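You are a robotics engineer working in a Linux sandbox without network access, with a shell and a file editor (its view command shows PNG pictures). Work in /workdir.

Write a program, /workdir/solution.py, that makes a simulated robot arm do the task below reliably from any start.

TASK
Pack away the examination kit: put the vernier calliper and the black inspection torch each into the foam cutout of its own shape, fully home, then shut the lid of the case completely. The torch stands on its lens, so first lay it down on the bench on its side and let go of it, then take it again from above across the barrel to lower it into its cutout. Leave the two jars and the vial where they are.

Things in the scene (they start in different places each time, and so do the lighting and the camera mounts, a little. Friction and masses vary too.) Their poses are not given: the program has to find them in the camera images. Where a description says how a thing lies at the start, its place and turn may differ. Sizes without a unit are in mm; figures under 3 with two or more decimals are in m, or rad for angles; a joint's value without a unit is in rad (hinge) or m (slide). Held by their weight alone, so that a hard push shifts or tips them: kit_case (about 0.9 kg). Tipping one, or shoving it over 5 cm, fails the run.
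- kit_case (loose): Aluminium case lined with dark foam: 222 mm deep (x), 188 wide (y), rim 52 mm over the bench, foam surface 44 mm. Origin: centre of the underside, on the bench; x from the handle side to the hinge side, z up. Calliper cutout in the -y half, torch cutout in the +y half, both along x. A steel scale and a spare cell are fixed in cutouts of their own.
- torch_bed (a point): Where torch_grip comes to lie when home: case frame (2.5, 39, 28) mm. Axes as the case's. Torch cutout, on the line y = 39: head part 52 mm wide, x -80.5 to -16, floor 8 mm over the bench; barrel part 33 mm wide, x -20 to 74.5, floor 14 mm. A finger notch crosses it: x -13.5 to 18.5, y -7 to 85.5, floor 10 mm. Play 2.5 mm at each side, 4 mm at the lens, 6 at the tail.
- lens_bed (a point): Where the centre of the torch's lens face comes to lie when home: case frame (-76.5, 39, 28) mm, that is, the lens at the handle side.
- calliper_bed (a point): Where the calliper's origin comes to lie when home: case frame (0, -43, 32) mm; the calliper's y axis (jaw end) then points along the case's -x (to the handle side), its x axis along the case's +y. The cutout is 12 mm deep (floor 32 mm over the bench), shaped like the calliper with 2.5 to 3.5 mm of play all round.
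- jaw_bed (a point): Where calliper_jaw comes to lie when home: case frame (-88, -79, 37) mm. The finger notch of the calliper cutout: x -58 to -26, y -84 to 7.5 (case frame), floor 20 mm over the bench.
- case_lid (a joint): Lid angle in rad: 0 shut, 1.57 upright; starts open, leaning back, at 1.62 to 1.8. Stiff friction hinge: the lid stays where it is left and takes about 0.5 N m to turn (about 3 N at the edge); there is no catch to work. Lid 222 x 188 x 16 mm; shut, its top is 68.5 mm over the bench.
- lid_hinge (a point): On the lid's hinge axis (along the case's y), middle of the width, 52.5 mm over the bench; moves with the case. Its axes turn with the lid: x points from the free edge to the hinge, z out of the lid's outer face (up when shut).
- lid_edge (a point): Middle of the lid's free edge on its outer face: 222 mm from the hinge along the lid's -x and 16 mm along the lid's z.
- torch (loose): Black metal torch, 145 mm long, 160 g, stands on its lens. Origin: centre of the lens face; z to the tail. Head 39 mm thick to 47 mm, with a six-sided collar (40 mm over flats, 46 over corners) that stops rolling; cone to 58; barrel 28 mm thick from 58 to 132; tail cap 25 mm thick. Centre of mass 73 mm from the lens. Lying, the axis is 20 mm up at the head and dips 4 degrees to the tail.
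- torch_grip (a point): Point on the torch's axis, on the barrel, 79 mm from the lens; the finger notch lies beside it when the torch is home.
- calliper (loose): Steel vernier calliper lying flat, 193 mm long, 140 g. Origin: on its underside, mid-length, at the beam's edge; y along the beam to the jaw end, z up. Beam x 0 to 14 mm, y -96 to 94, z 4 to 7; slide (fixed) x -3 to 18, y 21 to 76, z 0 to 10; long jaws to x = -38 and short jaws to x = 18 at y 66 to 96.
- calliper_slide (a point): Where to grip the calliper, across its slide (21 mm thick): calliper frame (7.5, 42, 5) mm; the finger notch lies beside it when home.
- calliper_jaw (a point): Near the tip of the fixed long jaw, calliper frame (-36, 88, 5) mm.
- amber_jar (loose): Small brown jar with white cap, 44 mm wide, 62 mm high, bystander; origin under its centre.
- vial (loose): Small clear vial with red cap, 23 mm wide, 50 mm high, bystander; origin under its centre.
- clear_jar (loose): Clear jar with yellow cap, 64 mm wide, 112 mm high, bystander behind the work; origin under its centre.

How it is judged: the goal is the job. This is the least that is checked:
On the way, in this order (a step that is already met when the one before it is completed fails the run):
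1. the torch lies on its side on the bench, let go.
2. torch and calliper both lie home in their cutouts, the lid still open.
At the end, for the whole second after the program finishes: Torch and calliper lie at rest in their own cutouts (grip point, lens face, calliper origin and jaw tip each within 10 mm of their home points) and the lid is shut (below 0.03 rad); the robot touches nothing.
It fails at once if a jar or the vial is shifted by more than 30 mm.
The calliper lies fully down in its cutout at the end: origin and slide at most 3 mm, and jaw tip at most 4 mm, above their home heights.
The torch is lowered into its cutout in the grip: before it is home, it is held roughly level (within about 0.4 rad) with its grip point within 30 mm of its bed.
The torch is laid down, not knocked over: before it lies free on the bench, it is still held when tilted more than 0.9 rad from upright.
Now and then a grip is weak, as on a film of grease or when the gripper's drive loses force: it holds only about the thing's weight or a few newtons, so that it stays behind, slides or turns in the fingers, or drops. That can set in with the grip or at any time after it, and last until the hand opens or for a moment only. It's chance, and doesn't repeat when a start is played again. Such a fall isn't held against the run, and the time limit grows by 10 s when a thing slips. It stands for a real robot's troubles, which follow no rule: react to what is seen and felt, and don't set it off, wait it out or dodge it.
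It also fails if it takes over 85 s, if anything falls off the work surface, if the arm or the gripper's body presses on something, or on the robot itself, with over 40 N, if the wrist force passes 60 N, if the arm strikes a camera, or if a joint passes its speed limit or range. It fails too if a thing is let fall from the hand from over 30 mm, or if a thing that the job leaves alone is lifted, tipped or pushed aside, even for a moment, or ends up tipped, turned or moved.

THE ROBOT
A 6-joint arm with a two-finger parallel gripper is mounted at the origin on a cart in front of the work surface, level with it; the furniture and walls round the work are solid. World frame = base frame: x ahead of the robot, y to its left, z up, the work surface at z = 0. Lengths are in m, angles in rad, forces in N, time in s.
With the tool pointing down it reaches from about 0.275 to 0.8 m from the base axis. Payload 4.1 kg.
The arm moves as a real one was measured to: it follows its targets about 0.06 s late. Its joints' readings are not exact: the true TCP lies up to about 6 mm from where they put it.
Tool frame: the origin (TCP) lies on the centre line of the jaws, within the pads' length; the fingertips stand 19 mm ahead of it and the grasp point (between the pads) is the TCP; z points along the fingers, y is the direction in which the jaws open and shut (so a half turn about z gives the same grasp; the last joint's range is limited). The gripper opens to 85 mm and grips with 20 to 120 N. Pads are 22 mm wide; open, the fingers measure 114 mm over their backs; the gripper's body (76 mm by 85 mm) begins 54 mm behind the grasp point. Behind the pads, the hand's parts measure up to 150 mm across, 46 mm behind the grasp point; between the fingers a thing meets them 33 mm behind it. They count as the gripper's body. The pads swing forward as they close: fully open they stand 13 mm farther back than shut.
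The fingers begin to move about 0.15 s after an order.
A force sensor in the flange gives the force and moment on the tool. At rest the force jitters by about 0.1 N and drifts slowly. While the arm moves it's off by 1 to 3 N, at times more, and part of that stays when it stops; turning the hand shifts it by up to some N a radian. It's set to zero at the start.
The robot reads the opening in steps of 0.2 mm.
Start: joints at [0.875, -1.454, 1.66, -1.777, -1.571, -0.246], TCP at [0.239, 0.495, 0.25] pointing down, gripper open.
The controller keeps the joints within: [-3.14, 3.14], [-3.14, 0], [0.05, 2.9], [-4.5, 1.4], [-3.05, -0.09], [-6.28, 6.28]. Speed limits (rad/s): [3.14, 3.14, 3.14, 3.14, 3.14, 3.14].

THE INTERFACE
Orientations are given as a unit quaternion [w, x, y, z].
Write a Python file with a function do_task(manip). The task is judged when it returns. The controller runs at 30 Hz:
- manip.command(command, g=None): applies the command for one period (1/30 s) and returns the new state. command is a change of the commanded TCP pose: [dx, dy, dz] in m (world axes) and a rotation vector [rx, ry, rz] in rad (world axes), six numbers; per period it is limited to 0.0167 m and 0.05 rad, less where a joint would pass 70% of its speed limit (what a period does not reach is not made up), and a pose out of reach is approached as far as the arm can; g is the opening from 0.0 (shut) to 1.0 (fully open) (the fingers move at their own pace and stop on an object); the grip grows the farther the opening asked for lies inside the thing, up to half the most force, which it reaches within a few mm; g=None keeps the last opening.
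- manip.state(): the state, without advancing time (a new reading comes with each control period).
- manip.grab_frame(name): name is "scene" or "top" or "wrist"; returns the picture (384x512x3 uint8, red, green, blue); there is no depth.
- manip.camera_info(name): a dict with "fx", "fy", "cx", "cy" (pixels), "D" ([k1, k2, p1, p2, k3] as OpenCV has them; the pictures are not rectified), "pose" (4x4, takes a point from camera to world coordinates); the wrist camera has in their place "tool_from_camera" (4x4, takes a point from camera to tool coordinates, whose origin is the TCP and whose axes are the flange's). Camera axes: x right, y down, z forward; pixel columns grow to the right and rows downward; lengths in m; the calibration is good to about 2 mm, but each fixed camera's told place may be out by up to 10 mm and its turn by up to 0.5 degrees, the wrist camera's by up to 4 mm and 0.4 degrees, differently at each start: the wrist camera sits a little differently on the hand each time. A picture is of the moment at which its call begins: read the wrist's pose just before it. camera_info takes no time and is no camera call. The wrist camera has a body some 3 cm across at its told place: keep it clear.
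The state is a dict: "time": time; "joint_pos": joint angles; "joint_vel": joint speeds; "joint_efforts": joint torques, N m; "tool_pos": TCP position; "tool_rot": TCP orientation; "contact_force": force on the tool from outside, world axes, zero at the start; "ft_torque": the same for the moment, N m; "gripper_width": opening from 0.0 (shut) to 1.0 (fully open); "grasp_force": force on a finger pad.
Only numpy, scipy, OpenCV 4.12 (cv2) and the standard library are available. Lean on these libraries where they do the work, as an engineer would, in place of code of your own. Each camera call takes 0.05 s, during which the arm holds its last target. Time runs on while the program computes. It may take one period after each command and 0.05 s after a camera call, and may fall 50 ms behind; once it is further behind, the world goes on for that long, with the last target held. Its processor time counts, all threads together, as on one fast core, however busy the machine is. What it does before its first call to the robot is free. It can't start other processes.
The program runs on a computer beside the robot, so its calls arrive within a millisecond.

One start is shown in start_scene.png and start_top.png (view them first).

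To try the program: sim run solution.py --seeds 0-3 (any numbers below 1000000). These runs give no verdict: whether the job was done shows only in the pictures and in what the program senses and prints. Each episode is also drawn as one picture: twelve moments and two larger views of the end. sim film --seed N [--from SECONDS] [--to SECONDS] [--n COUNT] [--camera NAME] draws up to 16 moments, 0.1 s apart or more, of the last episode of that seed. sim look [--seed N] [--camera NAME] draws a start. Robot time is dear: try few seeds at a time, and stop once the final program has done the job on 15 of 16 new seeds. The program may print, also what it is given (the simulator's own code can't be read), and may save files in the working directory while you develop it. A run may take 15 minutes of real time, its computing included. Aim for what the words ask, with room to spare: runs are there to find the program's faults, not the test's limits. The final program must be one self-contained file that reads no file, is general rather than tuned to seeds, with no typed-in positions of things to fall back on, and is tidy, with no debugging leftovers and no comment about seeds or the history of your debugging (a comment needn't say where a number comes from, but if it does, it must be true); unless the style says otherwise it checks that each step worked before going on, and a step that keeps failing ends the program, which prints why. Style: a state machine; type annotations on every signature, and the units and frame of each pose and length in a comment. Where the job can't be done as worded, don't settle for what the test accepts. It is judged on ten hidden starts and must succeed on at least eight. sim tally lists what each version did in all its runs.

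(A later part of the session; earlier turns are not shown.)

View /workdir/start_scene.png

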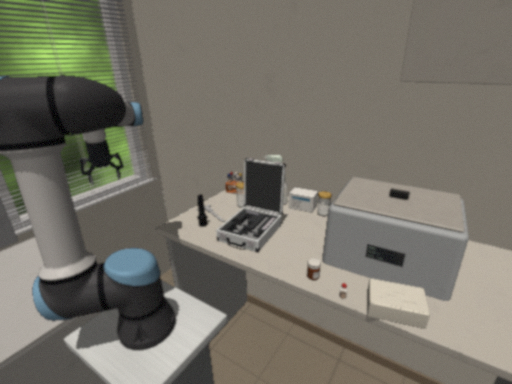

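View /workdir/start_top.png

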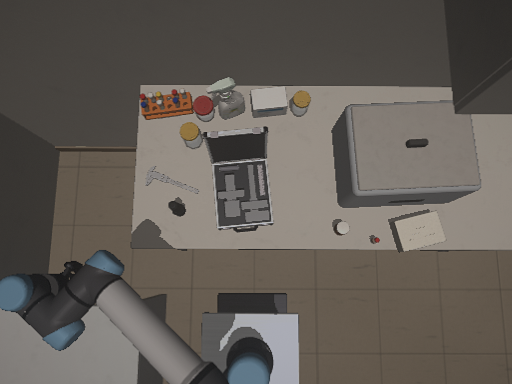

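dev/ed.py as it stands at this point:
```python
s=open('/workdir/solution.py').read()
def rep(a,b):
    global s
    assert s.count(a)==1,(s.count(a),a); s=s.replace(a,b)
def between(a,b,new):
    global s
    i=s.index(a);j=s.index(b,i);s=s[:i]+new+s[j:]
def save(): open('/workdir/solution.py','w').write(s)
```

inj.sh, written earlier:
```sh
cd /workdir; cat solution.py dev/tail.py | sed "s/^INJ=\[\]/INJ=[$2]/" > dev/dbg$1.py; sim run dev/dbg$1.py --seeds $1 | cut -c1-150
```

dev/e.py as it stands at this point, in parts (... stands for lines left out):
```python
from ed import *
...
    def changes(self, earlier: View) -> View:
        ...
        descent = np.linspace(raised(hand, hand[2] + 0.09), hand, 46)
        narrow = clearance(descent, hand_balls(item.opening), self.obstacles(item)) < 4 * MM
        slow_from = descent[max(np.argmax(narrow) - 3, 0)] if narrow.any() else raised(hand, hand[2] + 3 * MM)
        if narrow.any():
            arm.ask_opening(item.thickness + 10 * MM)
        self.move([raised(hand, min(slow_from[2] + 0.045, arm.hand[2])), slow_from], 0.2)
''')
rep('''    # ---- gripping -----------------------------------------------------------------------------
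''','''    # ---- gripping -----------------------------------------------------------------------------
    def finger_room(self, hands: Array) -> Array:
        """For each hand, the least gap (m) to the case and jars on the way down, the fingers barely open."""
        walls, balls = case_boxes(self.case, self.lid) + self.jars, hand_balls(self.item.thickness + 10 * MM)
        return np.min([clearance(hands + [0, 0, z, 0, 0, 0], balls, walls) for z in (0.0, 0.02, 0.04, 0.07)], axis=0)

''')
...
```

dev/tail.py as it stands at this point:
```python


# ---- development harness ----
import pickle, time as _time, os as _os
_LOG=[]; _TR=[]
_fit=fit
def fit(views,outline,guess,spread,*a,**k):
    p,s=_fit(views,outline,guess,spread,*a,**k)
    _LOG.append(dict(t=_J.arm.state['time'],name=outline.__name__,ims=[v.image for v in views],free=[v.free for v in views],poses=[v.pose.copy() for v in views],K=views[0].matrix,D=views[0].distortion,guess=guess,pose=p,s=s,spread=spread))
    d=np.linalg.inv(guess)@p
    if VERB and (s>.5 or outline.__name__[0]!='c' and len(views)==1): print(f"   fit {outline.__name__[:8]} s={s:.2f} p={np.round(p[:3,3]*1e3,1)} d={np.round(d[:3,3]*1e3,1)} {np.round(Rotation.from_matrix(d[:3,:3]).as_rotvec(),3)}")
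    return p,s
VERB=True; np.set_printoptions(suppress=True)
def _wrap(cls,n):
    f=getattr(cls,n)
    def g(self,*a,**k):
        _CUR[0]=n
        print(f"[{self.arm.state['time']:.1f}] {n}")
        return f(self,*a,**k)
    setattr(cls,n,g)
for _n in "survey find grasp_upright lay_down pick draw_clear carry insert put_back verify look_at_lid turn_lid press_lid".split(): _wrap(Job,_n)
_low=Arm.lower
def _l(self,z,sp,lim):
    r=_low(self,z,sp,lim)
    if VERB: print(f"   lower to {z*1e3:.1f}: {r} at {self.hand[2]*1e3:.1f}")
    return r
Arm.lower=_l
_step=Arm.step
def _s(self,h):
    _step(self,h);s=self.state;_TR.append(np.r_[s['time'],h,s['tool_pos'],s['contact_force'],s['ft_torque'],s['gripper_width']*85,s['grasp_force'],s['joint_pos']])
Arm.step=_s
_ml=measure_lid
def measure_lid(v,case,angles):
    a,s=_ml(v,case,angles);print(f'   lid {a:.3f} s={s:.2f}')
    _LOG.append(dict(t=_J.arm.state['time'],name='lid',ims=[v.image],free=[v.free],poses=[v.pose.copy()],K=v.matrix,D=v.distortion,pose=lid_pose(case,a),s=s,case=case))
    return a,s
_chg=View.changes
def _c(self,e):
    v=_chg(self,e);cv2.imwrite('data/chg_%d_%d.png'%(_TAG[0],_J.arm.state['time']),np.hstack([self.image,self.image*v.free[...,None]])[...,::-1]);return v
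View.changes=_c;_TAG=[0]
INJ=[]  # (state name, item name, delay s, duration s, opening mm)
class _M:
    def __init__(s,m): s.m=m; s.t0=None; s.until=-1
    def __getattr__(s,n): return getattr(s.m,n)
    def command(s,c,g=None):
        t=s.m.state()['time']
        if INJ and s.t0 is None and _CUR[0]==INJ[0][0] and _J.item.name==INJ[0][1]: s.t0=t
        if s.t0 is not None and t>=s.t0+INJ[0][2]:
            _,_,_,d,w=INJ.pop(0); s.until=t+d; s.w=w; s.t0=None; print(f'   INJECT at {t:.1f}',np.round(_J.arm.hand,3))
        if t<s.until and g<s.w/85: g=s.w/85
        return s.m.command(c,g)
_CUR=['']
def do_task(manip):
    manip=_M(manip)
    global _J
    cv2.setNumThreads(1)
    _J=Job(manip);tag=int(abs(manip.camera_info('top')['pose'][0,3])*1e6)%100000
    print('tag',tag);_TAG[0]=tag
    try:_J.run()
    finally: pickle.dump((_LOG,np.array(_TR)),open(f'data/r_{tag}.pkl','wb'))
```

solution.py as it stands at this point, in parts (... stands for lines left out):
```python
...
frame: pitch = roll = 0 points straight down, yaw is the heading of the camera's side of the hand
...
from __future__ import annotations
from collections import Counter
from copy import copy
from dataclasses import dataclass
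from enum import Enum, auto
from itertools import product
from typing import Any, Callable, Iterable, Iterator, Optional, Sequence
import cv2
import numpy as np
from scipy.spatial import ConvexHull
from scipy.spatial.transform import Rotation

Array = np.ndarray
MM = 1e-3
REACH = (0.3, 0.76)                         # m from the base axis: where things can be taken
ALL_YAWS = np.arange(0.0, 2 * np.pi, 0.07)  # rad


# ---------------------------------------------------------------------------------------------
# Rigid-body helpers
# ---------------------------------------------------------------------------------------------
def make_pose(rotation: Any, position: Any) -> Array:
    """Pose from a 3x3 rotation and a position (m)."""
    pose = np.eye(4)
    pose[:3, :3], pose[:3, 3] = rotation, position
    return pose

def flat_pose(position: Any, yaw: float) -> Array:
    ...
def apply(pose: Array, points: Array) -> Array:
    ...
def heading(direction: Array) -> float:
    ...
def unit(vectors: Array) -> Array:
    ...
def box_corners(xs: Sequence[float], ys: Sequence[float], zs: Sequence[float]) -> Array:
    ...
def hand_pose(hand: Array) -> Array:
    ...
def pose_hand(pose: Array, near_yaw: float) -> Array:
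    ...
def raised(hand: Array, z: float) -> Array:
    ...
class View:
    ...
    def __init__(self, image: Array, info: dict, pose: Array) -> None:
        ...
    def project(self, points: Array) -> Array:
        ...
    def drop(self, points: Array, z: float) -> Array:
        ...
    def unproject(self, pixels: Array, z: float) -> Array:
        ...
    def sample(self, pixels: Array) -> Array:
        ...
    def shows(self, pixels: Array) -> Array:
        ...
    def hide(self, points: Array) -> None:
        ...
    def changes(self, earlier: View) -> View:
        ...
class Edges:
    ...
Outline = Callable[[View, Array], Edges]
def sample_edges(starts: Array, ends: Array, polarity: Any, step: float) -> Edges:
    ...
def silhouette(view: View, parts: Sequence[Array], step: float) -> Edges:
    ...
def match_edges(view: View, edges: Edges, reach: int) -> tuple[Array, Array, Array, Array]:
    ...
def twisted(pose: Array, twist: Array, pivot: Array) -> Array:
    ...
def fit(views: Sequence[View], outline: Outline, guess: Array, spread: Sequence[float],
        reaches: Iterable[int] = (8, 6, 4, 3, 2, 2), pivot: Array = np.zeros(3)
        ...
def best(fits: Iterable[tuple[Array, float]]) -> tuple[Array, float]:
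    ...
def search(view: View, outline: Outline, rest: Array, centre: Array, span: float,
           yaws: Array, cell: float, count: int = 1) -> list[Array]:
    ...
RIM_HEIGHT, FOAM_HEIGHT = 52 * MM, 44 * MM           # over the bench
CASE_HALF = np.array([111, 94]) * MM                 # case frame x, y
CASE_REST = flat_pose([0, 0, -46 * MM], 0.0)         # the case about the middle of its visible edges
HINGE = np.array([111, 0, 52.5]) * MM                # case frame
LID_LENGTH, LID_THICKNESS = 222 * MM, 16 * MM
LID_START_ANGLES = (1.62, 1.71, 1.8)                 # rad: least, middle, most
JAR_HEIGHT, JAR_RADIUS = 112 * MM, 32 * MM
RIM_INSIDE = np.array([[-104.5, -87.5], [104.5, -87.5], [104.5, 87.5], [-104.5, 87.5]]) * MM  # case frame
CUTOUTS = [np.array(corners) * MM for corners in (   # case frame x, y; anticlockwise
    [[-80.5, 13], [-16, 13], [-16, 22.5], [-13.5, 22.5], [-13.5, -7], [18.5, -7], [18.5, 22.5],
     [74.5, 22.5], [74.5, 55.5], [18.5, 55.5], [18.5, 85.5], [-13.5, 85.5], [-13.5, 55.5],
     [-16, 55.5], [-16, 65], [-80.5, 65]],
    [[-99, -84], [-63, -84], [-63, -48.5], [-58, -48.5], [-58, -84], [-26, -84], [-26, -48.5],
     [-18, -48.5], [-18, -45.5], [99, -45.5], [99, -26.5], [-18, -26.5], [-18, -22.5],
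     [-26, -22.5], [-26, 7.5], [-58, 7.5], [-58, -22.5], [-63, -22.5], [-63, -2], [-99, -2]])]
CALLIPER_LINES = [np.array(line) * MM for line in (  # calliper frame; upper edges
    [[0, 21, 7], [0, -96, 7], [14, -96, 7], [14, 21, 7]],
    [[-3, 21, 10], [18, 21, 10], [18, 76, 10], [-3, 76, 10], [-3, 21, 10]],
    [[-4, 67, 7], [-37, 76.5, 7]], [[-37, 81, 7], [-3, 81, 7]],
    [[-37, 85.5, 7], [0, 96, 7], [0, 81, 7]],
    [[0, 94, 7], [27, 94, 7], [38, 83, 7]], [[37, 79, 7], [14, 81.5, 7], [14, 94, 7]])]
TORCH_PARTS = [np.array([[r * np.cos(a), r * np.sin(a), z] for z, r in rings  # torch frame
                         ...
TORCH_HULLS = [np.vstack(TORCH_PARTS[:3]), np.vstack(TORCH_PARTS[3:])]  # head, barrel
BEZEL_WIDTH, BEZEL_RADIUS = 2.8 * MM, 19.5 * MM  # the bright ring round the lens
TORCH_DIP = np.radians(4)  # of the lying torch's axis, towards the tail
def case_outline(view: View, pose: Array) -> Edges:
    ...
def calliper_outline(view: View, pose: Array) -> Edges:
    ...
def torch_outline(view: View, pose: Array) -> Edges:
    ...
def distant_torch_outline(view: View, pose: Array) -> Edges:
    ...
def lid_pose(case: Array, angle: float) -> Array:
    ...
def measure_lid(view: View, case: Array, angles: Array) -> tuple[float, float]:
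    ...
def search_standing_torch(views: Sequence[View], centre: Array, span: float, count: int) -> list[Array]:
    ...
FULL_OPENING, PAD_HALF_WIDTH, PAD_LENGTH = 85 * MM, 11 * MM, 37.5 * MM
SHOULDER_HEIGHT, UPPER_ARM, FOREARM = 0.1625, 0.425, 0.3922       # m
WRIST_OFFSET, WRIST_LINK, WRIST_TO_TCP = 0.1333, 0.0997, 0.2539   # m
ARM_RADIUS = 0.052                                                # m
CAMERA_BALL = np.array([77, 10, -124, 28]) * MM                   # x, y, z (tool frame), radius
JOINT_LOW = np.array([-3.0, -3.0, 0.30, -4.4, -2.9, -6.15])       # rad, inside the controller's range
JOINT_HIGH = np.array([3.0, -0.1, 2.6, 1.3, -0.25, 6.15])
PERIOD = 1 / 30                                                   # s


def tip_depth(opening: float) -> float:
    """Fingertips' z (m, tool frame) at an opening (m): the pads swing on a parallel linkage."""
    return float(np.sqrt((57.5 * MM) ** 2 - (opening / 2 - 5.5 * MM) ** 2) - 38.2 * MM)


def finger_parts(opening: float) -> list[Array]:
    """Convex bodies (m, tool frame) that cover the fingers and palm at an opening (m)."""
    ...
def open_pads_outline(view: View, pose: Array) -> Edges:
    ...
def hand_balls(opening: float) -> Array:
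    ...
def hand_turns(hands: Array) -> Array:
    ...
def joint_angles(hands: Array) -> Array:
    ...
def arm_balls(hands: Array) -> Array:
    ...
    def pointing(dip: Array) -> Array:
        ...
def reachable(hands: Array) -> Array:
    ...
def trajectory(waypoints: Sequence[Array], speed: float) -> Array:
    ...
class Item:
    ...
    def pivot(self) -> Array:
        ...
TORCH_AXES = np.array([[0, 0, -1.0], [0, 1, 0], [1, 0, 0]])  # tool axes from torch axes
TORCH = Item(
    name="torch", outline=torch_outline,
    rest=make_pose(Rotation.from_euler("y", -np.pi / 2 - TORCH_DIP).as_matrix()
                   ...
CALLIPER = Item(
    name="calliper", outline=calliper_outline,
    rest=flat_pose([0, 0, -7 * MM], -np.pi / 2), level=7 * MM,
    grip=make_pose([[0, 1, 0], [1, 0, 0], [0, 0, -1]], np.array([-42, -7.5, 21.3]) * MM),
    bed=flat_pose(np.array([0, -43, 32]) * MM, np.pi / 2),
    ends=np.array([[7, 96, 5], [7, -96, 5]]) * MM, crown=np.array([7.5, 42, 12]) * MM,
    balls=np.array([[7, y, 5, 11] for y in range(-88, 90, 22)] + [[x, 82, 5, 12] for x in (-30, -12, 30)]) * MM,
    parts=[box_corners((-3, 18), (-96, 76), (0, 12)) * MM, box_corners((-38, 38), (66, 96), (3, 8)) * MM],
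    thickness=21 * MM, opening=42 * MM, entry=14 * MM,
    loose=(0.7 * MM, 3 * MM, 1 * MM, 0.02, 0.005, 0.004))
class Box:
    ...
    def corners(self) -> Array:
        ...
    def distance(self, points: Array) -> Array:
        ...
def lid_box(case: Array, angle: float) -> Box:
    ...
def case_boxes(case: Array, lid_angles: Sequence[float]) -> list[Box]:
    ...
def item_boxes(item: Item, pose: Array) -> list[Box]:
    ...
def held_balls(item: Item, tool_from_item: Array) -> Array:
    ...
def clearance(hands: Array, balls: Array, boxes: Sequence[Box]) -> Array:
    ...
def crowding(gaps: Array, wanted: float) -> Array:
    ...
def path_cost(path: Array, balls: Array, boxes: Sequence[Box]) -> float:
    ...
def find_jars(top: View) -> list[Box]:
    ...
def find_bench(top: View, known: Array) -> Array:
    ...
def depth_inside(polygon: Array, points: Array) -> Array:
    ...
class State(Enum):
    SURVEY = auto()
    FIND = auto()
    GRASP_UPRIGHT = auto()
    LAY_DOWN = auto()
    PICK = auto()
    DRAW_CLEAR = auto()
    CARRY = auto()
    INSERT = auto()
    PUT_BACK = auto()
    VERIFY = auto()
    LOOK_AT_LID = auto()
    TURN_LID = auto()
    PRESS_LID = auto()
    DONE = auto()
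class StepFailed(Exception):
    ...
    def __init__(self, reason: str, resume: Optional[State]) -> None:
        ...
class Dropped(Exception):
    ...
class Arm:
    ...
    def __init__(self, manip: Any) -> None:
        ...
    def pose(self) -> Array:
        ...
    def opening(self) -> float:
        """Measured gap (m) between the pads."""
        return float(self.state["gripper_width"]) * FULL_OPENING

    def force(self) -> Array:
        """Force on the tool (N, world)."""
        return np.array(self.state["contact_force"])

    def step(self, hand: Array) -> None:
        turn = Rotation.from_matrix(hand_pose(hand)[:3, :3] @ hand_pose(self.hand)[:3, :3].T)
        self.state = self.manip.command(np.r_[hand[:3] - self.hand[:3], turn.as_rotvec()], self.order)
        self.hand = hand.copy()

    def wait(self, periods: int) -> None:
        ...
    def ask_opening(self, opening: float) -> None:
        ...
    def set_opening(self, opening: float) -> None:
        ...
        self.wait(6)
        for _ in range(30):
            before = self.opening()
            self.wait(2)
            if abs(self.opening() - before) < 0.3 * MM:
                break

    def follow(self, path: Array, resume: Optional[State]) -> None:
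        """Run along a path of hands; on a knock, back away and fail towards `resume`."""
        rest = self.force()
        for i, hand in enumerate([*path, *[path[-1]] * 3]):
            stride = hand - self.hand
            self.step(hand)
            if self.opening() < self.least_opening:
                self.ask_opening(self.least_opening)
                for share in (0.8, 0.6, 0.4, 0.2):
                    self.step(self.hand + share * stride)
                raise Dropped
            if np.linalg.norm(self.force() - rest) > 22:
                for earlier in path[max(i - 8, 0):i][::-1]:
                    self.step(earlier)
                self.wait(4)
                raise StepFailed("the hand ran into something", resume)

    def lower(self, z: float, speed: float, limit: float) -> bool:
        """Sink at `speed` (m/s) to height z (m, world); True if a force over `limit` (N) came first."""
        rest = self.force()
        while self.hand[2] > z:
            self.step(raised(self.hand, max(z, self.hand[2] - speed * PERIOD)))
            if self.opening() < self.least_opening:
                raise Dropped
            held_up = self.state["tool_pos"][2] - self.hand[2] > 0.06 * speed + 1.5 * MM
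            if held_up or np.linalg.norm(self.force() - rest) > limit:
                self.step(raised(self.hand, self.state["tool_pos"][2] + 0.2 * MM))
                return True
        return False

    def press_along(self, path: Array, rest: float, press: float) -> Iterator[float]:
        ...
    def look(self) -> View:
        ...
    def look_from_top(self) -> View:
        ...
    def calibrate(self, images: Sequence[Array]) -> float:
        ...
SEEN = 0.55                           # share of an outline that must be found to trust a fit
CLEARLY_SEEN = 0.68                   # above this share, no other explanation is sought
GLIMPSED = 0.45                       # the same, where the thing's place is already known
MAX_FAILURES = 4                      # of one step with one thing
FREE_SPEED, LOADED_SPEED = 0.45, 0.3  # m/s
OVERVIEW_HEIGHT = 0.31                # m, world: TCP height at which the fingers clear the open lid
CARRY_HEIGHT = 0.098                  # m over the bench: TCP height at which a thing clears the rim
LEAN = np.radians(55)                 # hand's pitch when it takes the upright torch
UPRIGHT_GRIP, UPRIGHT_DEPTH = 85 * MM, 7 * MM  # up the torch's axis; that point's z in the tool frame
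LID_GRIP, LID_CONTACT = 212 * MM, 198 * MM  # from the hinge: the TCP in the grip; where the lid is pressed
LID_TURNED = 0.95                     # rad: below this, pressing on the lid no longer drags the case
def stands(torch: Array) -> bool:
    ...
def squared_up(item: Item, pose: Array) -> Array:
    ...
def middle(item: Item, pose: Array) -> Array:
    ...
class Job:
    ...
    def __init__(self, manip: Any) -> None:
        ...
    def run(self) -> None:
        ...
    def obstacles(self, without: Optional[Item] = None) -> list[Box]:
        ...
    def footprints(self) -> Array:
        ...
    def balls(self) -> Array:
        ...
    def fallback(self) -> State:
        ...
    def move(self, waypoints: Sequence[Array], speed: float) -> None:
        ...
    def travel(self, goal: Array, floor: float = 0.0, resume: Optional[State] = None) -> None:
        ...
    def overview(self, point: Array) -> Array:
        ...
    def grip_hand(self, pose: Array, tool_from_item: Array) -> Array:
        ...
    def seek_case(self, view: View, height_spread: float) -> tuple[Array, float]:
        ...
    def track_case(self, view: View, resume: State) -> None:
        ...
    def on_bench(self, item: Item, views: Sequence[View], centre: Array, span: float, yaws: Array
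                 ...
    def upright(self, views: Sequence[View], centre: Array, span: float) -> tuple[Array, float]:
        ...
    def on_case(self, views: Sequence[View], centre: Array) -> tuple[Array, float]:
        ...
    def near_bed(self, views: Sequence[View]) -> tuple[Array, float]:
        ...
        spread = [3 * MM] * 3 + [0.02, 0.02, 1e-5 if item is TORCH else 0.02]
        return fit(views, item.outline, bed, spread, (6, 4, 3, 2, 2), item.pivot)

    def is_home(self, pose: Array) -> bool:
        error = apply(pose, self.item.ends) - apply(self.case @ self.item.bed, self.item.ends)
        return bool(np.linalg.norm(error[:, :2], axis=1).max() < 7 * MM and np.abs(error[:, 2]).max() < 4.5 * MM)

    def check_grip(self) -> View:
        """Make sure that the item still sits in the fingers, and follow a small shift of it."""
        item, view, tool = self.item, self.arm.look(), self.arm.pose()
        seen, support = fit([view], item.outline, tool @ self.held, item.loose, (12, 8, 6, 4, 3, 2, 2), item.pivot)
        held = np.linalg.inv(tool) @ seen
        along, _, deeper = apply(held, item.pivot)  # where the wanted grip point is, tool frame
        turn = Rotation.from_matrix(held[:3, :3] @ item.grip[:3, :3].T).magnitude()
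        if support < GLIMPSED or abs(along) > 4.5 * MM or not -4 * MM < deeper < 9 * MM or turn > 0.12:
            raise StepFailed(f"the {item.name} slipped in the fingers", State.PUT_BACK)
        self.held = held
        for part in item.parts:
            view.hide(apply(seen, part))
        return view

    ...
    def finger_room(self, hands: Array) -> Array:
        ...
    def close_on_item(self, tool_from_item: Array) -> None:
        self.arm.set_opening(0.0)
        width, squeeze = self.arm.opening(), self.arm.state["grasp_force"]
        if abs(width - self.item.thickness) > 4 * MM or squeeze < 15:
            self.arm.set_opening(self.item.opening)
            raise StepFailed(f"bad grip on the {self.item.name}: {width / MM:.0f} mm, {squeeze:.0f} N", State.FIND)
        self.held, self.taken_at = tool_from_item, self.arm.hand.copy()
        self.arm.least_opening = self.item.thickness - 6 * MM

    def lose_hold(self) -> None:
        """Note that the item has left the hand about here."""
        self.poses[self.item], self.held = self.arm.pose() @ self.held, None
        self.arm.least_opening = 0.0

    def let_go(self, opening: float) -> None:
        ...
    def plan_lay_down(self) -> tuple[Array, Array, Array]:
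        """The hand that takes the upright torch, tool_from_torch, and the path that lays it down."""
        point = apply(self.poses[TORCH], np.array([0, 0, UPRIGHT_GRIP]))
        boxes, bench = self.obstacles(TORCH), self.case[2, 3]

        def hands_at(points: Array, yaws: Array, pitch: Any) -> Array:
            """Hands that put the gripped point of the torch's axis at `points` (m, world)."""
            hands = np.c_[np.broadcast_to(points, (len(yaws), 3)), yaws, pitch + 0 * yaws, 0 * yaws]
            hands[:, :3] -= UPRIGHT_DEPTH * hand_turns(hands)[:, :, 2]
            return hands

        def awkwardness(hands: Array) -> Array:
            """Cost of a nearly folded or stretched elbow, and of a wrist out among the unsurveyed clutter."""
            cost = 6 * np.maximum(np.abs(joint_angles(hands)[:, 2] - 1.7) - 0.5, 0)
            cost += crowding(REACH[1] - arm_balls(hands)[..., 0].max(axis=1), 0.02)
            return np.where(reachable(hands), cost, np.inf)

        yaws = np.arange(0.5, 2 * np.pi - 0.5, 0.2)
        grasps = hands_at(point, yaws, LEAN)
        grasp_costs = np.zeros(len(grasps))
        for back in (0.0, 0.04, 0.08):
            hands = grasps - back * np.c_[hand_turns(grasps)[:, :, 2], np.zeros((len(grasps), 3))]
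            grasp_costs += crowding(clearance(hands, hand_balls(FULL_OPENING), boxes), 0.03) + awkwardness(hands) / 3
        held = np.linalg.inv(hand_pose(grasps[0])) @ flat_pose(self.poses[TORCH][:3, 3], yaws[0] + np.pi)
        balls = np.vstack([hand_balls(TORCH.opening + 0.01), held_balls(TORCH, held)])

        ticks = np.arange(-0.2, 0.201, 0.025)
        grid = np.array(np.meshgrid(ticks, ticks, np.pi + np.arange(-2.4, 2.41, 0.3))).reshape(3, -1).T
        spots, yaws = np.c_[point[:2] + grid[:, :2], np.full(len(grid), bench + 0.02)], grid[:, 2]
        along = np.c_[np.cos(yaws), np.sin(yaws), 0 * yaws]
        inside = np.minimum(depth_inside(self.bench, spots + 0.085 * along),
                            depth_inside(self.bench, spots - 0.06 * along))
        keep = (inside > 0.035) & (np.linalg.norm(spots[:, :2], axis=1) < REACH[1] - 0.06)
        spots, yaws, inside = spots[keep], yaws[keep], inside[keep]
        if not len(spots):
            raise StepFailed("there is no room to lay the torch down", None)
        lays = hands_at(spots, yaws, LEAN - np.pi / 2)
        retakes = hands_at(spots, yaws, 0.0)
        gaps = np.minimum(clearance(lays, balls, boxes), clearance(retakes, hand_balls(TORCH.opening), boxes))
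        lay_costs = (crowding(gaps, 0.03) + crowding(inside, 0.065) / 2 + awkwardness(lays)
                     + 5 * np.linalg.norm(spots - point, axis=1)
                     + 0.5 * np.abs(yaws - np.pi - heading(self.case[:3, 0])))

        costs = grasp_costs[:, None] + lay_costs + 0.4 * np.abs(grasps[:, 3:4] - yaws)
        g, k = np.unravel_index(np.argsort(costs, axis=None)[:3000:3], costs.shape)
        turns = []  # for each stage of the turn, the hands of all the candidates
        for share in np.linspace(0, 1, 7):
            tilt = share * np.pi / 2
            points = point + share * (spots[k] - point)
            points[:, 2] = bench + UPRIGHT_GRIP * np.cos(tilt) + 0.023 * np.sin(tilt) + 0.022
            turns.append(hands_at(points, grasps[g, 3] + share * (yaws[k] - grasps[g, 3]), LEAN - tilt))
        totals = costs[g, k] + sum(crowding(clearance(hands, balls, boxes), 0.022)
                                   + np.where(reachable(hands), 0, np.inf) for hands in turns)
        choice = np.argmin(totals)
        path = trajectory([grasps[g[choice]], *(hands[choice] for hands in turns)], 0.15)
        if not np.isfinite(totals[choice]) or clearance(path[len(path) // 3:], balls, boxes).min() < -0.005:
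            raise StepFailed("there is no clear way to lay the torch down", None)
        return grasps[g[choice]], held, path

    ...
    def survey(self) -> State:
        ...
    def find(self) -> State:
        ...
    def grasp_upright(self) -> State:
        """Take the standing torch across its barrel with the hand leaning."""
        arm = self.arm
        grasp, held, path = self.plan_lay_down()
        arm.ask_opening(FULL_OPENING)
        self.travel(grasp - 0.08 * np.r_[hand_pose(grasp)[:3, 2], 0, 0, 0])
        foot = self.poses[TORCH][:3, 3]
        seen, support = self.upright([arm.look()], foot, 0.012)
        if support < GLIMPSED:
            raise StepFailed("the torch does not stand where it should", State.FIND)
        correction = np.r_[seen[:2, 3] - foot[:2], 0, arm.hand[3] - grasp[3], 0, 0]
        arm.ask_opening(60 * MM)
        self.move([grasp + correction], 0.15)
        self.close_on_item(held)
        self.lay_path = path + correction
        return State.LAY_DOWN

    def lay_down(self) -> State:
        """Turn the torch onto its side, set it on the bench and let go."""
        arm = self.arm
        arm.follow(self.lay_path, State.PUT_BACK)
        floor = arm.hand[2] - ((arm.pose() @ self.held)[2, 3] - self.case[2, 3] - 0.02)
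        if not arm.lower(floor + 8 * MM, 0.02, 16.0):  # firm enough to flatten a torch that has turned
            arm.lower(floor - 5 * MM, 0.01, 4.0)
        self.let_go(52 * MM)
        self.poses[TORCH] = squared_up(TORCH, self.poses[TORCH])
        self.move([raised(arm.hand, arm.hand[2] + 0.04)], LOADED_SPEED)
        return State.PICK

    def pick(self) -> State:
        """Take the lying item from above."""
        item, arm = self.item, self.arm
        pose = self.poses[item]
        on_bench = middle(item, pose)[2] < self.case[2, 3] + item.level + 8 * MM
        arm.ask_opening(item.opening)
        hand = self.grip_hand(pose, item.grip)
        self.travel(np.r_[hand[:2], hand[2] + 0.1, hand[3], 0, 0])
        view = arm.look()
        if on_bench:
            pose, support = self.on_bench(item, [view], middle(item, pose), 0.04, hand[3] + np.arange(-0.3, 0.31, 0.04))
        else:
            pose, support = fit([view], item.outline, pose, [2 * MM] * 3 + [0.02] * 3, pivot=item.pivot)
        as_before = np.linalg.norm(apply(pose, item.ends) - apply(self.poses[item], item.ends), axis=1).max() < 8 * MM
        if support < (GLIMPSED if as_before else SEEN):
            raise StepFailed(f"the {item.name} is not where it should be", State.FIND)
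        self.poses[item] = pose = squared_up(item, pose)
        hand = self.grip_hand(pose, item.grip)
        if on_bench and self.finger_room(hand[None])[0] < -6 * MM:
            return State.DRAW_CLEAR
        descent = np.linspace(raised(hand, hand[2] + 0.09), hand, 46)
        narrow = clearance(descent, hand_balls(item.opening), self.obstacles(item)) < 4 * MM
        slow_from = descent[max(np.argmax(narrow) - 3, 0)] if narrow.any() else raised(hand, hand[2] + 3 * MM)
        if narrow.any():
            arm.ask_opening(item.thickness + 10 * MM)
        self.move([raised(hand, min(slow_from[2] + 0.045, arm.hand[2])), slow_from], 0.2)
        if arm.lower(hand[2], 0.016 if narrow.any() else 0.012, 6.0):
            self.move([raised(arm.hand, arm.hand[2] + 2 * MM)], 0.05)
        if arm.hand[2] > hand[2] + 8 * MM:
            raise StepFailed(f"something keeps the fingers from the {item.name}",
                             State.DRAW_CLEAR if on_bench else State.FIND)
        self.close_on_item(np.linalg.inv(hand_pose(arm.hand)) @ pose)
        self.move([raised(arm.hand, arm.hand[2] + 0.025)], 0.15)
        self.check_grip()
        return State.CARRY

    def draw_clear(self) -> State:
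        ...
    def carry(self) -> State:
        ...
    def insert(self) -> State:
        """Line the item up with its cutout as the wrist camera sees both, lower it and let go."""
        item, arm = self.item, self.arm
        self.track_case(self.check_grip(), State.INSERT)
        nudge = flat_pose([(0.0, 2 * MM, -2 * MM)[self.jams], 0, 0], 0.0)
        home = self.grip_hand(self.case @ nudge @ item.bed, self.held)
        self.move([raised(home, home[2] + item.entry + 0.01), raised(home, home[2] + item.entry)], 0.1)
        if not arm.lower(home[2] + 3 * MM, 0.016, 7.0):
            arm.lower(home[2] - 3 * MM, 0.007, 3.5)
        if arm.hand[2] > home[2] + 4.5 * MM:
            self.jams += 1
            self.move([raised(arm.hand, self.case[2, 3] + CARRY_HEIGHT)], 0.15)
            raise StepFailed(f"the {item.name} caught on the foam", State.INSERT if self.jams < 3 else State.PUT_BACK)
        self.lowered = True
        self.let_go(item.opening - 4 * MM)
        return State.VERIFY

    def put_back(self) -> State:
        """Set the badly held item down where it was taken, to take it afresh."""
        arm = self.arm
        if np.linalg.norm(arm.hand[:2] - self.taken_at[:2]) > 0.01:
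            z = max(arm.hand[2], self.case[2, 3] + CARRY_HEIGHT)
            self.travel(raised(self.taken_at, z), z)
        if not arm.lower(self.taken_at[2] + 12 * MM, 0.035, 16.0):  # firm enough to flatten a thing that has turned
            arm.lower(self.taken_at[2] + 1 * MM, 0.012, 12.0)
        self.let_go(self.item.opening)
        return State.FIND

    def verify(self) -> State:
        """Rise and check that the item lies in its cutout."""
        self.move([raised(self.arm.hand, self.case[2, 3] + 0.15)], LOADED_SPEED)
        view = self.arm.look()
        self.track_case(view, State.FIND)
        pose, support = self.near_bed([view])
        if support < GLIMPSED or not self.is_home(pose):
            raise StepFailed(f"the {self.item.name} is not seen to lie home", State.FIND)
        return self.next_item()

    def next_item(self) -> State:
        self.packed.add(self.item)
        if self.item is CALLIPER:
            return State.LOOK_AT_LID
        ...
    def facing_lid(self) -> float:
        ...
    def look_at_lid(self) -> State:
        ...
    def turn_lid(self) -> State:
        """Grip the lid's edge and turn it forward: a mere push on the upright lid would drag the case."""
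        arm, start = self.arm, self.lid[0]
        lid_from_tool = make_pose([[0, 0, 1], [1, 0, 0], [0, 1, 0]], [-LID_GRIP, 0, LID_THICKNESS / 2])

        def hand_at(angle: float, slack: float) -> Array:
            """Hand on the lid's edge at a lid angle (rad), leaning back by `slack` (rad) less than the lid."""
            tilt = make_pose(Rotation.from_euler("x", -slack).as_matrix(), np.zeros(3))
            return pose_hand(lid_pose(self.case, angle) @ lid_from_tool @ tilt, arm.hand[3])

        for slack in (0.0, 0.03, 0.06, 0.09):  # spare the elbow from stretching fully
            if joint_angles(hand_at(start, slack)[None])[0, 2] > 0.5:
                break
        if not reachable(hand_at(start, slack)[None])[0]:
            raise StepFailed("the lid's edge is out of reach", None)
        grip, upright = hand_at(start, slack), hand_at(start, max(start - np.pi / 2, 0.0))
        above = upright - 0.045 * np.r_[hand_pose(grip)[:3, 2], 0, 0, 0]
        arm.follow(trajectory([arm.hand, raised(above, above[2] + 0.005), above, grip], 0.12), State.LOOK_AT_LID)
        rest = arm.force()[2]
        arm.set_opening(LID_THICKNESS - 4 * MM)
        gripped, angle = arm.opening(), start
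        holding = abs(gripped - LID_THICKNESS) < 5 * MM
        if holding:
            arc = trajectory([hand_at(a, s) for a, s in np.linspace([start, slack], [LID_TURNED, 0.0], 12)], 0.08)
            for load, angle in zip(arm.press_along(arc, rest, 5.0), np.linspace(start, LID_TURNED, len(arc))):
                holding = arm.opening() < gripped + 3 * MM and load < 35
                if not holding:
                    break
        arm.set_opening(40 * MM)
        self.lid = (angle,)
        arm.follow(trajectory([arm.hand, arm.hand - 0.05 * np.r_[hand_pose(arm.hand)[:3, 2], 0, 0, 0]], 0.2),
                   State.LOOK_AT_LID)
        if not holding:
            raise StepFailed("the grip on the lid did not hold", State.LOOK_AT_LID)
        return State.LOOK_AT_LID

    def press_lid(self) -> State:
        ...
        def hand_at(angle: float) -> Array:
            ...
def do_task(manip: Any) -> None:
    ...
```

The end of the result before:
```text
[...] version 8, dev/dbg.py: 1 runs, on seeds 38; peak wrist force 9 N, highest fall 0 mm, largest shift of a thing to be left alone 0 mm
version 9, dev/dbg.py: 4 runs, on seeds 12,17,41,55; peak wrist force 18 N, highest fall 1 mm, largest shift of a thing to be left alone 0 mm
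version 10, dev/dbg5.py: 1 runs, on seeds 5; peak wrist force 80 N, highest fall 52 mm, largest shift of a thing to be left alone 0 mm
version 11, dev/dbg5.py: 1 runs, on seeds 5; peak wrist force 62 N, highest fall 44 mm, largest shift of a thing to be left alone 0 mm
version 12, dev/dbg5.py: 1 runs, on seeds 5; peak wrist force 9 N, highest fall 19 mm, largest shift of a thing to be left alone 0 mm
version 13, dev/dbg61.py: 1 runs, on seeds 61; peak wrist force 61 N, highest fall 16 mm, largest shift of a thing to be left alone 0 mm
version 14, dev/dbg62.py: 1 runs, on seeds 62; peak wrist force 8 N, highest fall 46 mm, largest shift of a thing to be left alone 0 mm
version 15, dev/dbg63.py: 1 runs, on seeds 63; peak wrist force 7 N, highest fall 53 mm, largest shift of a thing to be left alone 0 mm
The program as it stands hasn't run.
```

```bash
cd /workdir && cat > dev/e.py <<'E'
from ed import *
between("    def follow(self, path","    def lower(self",'''    def follow(self, path: Array, resume: Optional[State], least_squeeze: float = 0.0) -> Array:
        """Run along a path of hands; on a knock, back away and fail towards `resume`.

        Stops early if the pads press with less than `least_squeeze` (N); returns the hands not reached.
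        """
        rest = self.force()
        for i, hand in enumerate([*path, *[path[-1]] * 3]):
            stride = hand - self.hand
            self.step(hand)
            if self.opening() < self.least_opening:
                self.ask_opening(self.least_opening)
                self.brake(stride)
                raise Dropped
            if np.linalg.norm(self.force() - rest) > KNOCK:
                for earlier in path[max(i - 8, 0):i][::-1]:
                    self.step(earlier)
                self.wait(4)
                raise StepFailed("the hand ran into something", resume)
            if self.squeeze() < least_squeeze:
                self.brake(stride)
                return path[i + 2:]
        return path[:0]

    def brake(self, stride: Array) -> None:
        """Come to rest from a motion of `stride` (change of hand) per period."""
        for share in (0.7, 0.45, 0.2, 0.0):
            self.step(self.hand + share * stride)

''')
rep('''    def step(self, hand''','''    def squeeze(self) -> float:
        """Force on a pad (N)."""
        return float(self.state["grasp_force"])

    def step(self, hand''')
rep('''PERIOD = 1 / 30                                                   # s
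''','''PERIOD = 1 / 30                                                   # s
KNOCK = 22.0                                                      # N on the tool: a free move has hit something
FIRM = 42.0                                                       # N on a pad; a sound grip gives about 60
''')
between("    def check_grip(self","    # ---- gripping",'''    def check_grip(self, wanted: Array, tolerance: float) -> View:
        """Make sure that the item still sits in the fingers, and follow a small shift of it.

        `wanted` is the intended tool_from_item, and `tolerance` (m) how far it may have slid from that.
        """
        item, view, tool = self.item, self.arm.look(), self.arm.pose()
        pivot = np.linalg.inv(wanted)[:3, 3]
        seen, support = best(fit([view], item.outline, guess, item.loose, (12, 8, 6, 4, 3, 2, 2), pivot)
                             for guess in (tool @ self.held, self.poses[item]))  # came along, or stayed behind
        held = np.linalg.inv(tool) @ seen
        along, _, deeper = apply(held, pivot) / tolerance
        turn = Rotation.from_matrix(held[:3, :3] @ wanted[:3, :3].T).magnitude()
        if support < GLIMPSED or abs(along) > 1 or not -1 < deeper < 2 or turn > 0.12:
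            raise StepFailed(f"the {item.name} slipped in the fingers", State.PUT_BACK)
        self.held = held
        for part in item.parts:
            view.hide(apply(seen, part))
        return view

''')
rep("width, squeeze = self.arm.opening(), self.arm.state[\"grasp_force\"]","width, squeeze = self.arm.opening(), self.arm.squeeze()")
rep("or squeeze < 15:","or squeeze < FIRM:")
rep('''    def lose_hold(self)''','''    def lift(self, wanted: Array, tolerance: float) -> None:
        """Lift the item just clear and check by feel and by sight that it came along (see check_grip)."""
        self.move([raised(self.arm.hand, self.arm.hand[2] + LIFT)], 0.15)
        if self.arm.squeeze() < FIRM:
            raise StepFailed(f"the grip on the {self.item.name} has gone weak", State.PUT_BACK)
        self.check_grip(wanted, tolerance)

    def lose_hold(self)''')
rep('''        self.move([raised(arm.hand, arm.hand[2] + 0.025)], 0.15)
        self.check_grip()
''','''        self.lift(item.grip, 4.5 * MM)
''')
rep("self.track_case(self.check_grip(), State.INSERT)","self.track_case(self.check_grip(item.grip, 4.5 * MM), State.INSERT)")
rep("0.023 * np.sin(tilt) + 0.022","0.023 * np.sin(tilt) + LIFT")
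rep("trajectory([grasps[g[choice]], *(hands[choice] for hands in turns)], 0.15)","trajectory([hands[choice] for hands in turns], 0.15)")
rep("clearance(path[len(path) // 3:], balls","clearance(path[len(path) // 4:], balls")
rep('''LEAN = np''','''LIFT = 22 * MM                        # by which a thing is first lifted
LEAN = np''')
rep('''        self.lay_path = path + correction
''','''        self.lift(held, 9 * MM)
        self.lay_path = path + correction
''')
rep('''        arm.follow(self.lay_path, State.PUT_BACK)
        floor''','''        remaining = arm.follow(self.lay_path, State.PUT_BACK, FIRM)
        if len(remaining):  # the grip has gone weak: the torch may fall under the fingers
            self.move([*remaining[2:-1:4], remaining[-1]], 0.03)
        floor''')
between("    def put_back(self)","    def verify(self)",'''    def put_back(self) -> State:
        """Set the badly held item down where it was taken, to take it afresh."""
        arm, item, pose = self.arm, self.item, self.poses[self.item]
        standing = item is TORCH and stands(pose)
        z = arm.hand[2]
        if np.abs(arm.hand - raised(self.taken_at, z)).max() > 0.01:
            z = max(z, self.taken_at[2] + LIFT, self.case[2, 3] + CARRY_HEIGHT)
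            self.travel(raised(self.taken_at, z), z)
        # A lying thing that has turned in the fingers gives way, so it may be met faster and more firmly.
        if standing or not arm.lower(self.taken_at[2] + 12 * MM, 0.035, 16.0):
            arm.lower(self.taken_at[2] + 1 * MM, 0.012, 6.0 if standing else 12.0)
        self.let_go(60 * MM if standing else item.opening)
        self.poses[item] = pose
        if standing:
            self.move([arm.hand - 0.08 * forward(arm.hand)], LOADED_SPEED)
            return State.GRASP_UPRIGHT
        self.move([raised(arm.hand, arm.hand[2] + 0.04)], LOADED_SPEED)
        return State.PICK

''')
rep('''# ---------------------------------------------------------------------------------------------
# Pictures and''','''def forward(hand: Array) -> Array:
    """The change of a hand that moves it 1 m along its fingers."""
    return np.r_[hand_pose(hand)[:3, 2], 0.0, 0.0, 0.0]


# ---------------------------------------------------------------------------------------------
# Pictures and''')
rep("grasp - 0.08 * np.r_[hand_pose(grasp)[:3, 2], 0, 0, 0]","grasp - 0.08 * forward(grasp)")
rep("0.045 * np.r_[hand_pose(grip)[:3, 2], 0, 0, 0]","0.045 * forward(grip)")
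rep('''0.05 * np.r_[hand_pose(arm.hand)[:3, 2], 0, 0, 0]], 0.2),
                   State.LOOK_AT_LID)''','''0.05 * forward(arm.hand)], 0.2), State.LOOK_AT_LID)''')
save()
E
python3 dev/e.py
python3 - <<'E'
s=open('/workdir/dev/tail.py').read()
s=s.replace("if INJ and s.t0 is None and _CUR[0]==INJ[0][0]","if INJ and s.t0 is None and (_CUR[0]==INJ[0][0] or INJ[0][0]=='held' and _J.held is not None)")
open('/workdir/dev/tail.py','w').write(s)
E
(sh dev/inj.sh 61 "('lay_down','torch',0.3,0.3,30),('insert','calliper',0.1,0.4,27)" > o61.txt &
sh dev/inj.sh 64 "('held','torch',0.05,0.25,29),('held','calliper',0.05,0.15,21.5)" > o64.txt & wait); for i in 61 64; do grep -v "^ *fit.*s=0.[0-5]" o$i.txt; done
```

```text
seed 61: ran (57.68 s, 2.01 s of it while the program computed)
  peaks (forces smoothed over 0.04 s; joint_speed as a share of its limit): {'wrist_N': 7.9, 'joint_speed': 0.59}
  printed:
    tag 11105
    [0.0] survey
       fit case_out s=0.85 p=[ 551.7 -130.1    0. ] d=[-2.7 -1.6  0. ] [-0.    -0.    -0.028]
       fit distant_ s=0.99 p=[558.8 165.9  -0. ] d=[-1.2  3.9 -0. ] [ 0. -0.  0.]
       fit open_pad s=0.93 p=[-1.9 -1.7  1.4] d=[-1.9 -1.7  1.4] [-0.    -0.     0.004]
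       fit case_out s=0.82 p=[ 550.5 -121.1    1.5] d=[-1.   1.2  1.5] [ 0.    -0.     0.005]
       fit torch_ou s=0.75 p=[552.7 175.2   1.4] d=[ 0.5 -0.7 -0.2] [ 0. -0.  0.]
       fit torch_ou s=0.75 p=[552.9 175.2   1.3] d=[-5.9  9.3 -0.3] [-0. -0.  0.]
       fit calliper s=0.78 p=[526.1 353.1   1.7] d=[-0.2  0.5  0.2] [-0.     0.     0.021]
       fit calliper s=0.78 p=[526.1 353.1   1.7] d=[-0.2  0.5  0.2] [-0.     0.     0.021]
    [4.1] grasp_upright
       fit torch_ou s=0.71 p=[554.6 174.1   0.6] d=[-8.   2.9 -1. ] [-0.  0. -0.]
       fit torch_ou s=0.71 p=[554.  174.6   0.8] d=[ 1.3 -0.6 -0.7] [-0.  0. -0.]
       fit torch_ou s=0.60 p=[553.4 174.2  22.6] d=[-1.  -0.6 -0.7] [-0.002  0.009 -0.   ]
    [8.6] lay_down
       INJECT at 9.0 [0.547 0.177 0.116 2.506 0.723 0.   ]
    9.7 s, LAY_DOWN: the torch fell from the fingers
    [9.7] find
       fit torch_ou s=0.86 p=[527.7 175.8  23. ] d=[ 0.4 -0.3  2.9] [-0.002  0.     0.   ]
       fit torch_ou s=0.86 p=[527.7 175.8  23. ] d=[ 0.4 -0.3  2.9] [-0.002  0.     0.   ]
    [12.2] pick
       fit torch_ou s=0.90 p=[527.4 174.5  23.4] d=[ 0.2  1.8 -0.9] [0.019 0.    0.   ]
       lower to 25.3: False at 25.3
       fit torch_ou s=0.78 p=[527.2 174.2  45.2] d=[ 0.1 -0.3  0. ] [-0.    -0.002 -0.   ]
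    [16.1] carry
    [18.5] insert
       fit torch_ou s=0.74 p=[468.8 -97.8  91.3] d=[ 0.4 -0.2  0.1] [-0.001 -0.004 -0.   ]
       fit case_out s=0.80 p=[ 551.5 -121.9    1.3] d=[ 0.8 -0.9 -0.3] [ 0. -0. -0.]
       lower to 39.9: False at 39.9
       lower to 33.9: True at 36.1
    [22.4] verify
       fit case_out s=0.87 p=[ 551.5 -121.6    1.2] d=[ 0.1  0.3 -0.1] [ 0.    -0.    -0.001]
       fit torch_ou s=0.83 p=[469.3 -97.7  27.5] d=[ 1.7  0.5 -0.4] [-0.001 -0.002  0.   ]
    [23.2] pick
       fit calliper s=0.81 p=[528.9 353.5   1.3] d=[-0.5  0.1  0.2] [-0.    -0.    -0.005]
       lower to 22.6: False at 22.6
       fit calliper s=0.79 p=[528.9 353.5  23.2] d=[ 0.  -0.1 -0.1] [ 0.001 -0.    -0.001]
    [26.9] carry
    [29.3] insert
       fit calliper s=0.83 p=[ 559.8 -163.9   77.4] d=[ 0.  -0.1 -0.2] [ 0.002 -0.001 -0.001]
       fit case_out s=0.67 p=[ 550.6 -121.4    1.4] d=[-0.8  0.4  0.3] [ 0.  0. -0.]
       fit case_out s=0.66 p=[ 550.6 -121.4    1.4] d=[-0.5  2.3  0.3] [0.   0.   0.02]
       INJECT at 29.4 [ 0.517 -0.165  0.098  3.339  0.001  0.001]
    30.1 s, INSERT: the calliper fell from the fingers
    [30.1] find
       fit calliper s=0.85 p=[ 561.1 -162.    35.2] d=[ 1.1 -2.4  1.8] [-0.005  0.003  0.02 ]
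    [32.7] pick
       fit calliper s=0.84 p=[ 560.8 -162.4   34.4] d=[-0.3  0.4 -0.8] [0.003 0.001 0.004]
       lower to 55.6: False at 55.6
       fit calliper s=0.82 p=[ 560.1 -162.4   56.2] d=[ 0.1  0.6 -0.2] [ 0.    -0.001 -0.001]
    [37.3] carry
    [37.8] insert
       fit calliper s=0.83 p=[ 558.9 -163.6   77.7] d=[ 0.1  0.  -0.2] [ 0.002 -0.     0.   ]
       fit case_out s=0.67 p=[ 550.6 -121.6    1.5] d=[-0.  -0.2  0.1] [ 0. -0.  0.]
       fit case_out s=0.68 p=[ 550.6 -121.6    1.5] d=[-0.  -0.2  0.1] [ 0. -0.  0.]
       lower to 58.2: False at 58.2
       lower to 52.2: True at 56.1
    [40.1] verify
       fit case_out s=0.72 p=[ 550.4 -121.3    1.5] d=[-0.2  0.3 -0. ] [ 0. -0. -0.]
       fit calliper s=0.87 p=[ 559.  -163.1   33.2] d=[ 0.3 -0.4 -0.3] [-0.001 -0.003  0.002]
    [40.9] look_at_lid
       lid 1.682 s=0.88
       fit case_out s=0.82 p=[ 550.9 -123.     1.5] d=[ 0.2 -1.8  0. ] [ 0. -0.  0.]
       lid 1.682 s=0.87
    [42.1] turn_lid
    [48.1] look_at_lid
       lid 0.952 s=0.66
       fit case_out s=0.79 p=[ 549.8 -122.7    1.3] d=[-1.   0.5 -0.3] [-0.    -0.     0.003]
       lid 1.144 s=0.66
    [49.7] press_lid
       lower to 84.8: True at 88.3
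    Kit packed and lid shut after 56.4 s
seed 61 drawn, picture: /workdir/pics/film_27_61.png
1 run
seed 64: ran (53.28 s, 1.07 s of it while the program computed)
  peaks (forces smoothed over 0.04 s; joint_speed as a share of its limit): {'wrist_N': 8.71, 'joint_speed': 0.56}
  printed:
    tag 37437
    [0.0] survey
       fit case_out s=0.93 p=[544.4  26.    0. ] d=[-0.8 -2.4  0. ] [ 0.    -0.     0.003]
       fit distant_ s=0.99 p=[535.1 332.2  -0. ] d=[-0.9  2.2 -0. ] [ 0.  0. -0.]
       fit open_pad s=0.93 p=[ 0.4 -1.1  3. ] d=[ 0.4 -1.1  3. ] [ 0.    -0.    -0.002]
       fit case_out s=0.86 p=[536.4  22.    1.1] d=[0.  0.  1.1] [ 0.    -0.     0.001]
       fit torch_ou s=0.69 p=[524.4 328.5   0.9] d=[-4.  -0.4 -0.1] [ 0. -0.  0.]
       fit torch_ou s=0.70 p=[524.9 328.5   0.9] d=[-10.2  -3.7  -0.2] [ 0. -0.  0.]
       fit calliper s=0.78 p=[421.8 221.5   1.2] d=[0.9 0.3 0.1] [-0.     0.    -0.017]
    [4.0] grasp_upright
       fit torch_ou s=0.60 p=[524.5 329.2   1.1] d=[-0.3 -3.3 -0. ] [-0.  0. -0.]
       fit torch_ou s=0.60 p=[524.8 328.9   1. ] d=[-0.1  0.5 -0. ] [-0.  0. -0.]
       INJECT at 7.7 [0.52  0.333 0.09  2.5   0.96  0.   ]
       fit torch_ou s=0.74 p=[524.  328.5   0.7] d=[-0.9  0.1 -0.2] [-0.     0.008  0.   ]
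    8.2 s, GRASP_UPRIGHT: the torch slipped in the fingers
    [8.2] put_back
       lower to 90.9: False at 90.9
    [11.2] grasp_upright
       fit torch_ou s=0.64 p=[523.8 329.5  23.2] d=[ 0.8 -0.6  0.3] [-0.002 -0.007 -0.   ]
    [13.8] lay_down
       lower to 35.8: False at 35.8
       lower to 22.8: True at 29.2
    [20.0] pick
       fit torch_ou s=0.76 p=[448.9 333.9  23.5] d=[-0.3  0.  -2.2] [-0. -0. -0.]
       lower to 25.5: False at 25.5
       fit torch_ou s=0.73 p=[449.3 333.5  45.4] d=[ 0.1 -0.1  0.6] [-0.    -0.007 -0.   ]
    [23.1] carry
    [24.5] insert
       fit torch_ou s=0.80 p=[479.8  82.1  92.3] d=[-0.3 -0.1  2.7] [ 0.     0.004 -0.   ]
       fit case_out s=0.85 p=[536.8  22.1   1.2] d=[0.4 0.2 0.1] [0.    0.    0.001]
       lower to 39.2: False at 39.2
       lower to 33.2: True at 36.3
    [28.3] verify
       fit case_out s=0.87 p=[536.8  22.2   1.3] d=[-0.   0.1  0.2] [-0. -0. -0.]
       fit torch_ou s=0.80 p=[477.5  82.9  28.1] d=[ 1.2 -0.4 -0.1] [-0.     0.002  0.   ]
    [29.1] pick
       fit calliper s=0.73 p=[420.4 224.8   1.2] d=[-0.1 -0.6 -0.2] [-0.    -0.    -0.007]
       lower to 22.5: False at 22.5
       INJECT at 31.8 [ 0.391  0.255  0.023  2.516  0.    -0.   ]
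       fit calliper s=0.81 p=[420.3 225.   23.1] d=[ 0.1  0.2 -0.1] [ 0.002 -0.    -0.   ]
    [32.3] carry
    [33.9] insert
       fit calliper s=0.87 p=[522.9 -18.6  77.8] d=[ 0.1  0.1 -0.2] [ 0.004 -0.     0.001]
       fit case_out s=0.73 p=[536.1  22.9   1.1] d=[-0.9  0.5 -0.3] [-0. -0. -0.]
       lower to 57.4: False at 57.4
       lower to 51.4: True at 55.2
    [36.2] verify
       fit case_out s=0.78 p=[536.   22.9   1. ] d=[-0.1 -0.1 -0. ] [ 0. -0. -0.]
       fit calliper s=0.80 p=[522.2 -18.6  33.4] d=[-0.7 -0.2  0.4] [-0.002 -0.002 -0.003]
    [36.9] look_at_lid
       lid 1.758 s=1.14
       fit case_out s=0.83 p=[535.7  20.1   0.9] d=[ 0.6 -2.7 -0.1] [ 0.  0. -0.]
       lid 1.754 s=1.13
    [38.2] turn_lid
    [44.3] look_at_lid
       lid 0.952 s=0.80
       fit case_out s=0.80 p=[535.1  20.3   0.8] d=[-0.7 -0.  -0.1] [-0.    -0.     0.002]
       lid 0.952 s=0.80
    [45.9] press_lid
       lower to 84.4: True at 88.3
    Kit packed and lid shut after 52.0 s
seed 64 drawn, picture: /workdir/pics/film_26_64.png
1 run
```

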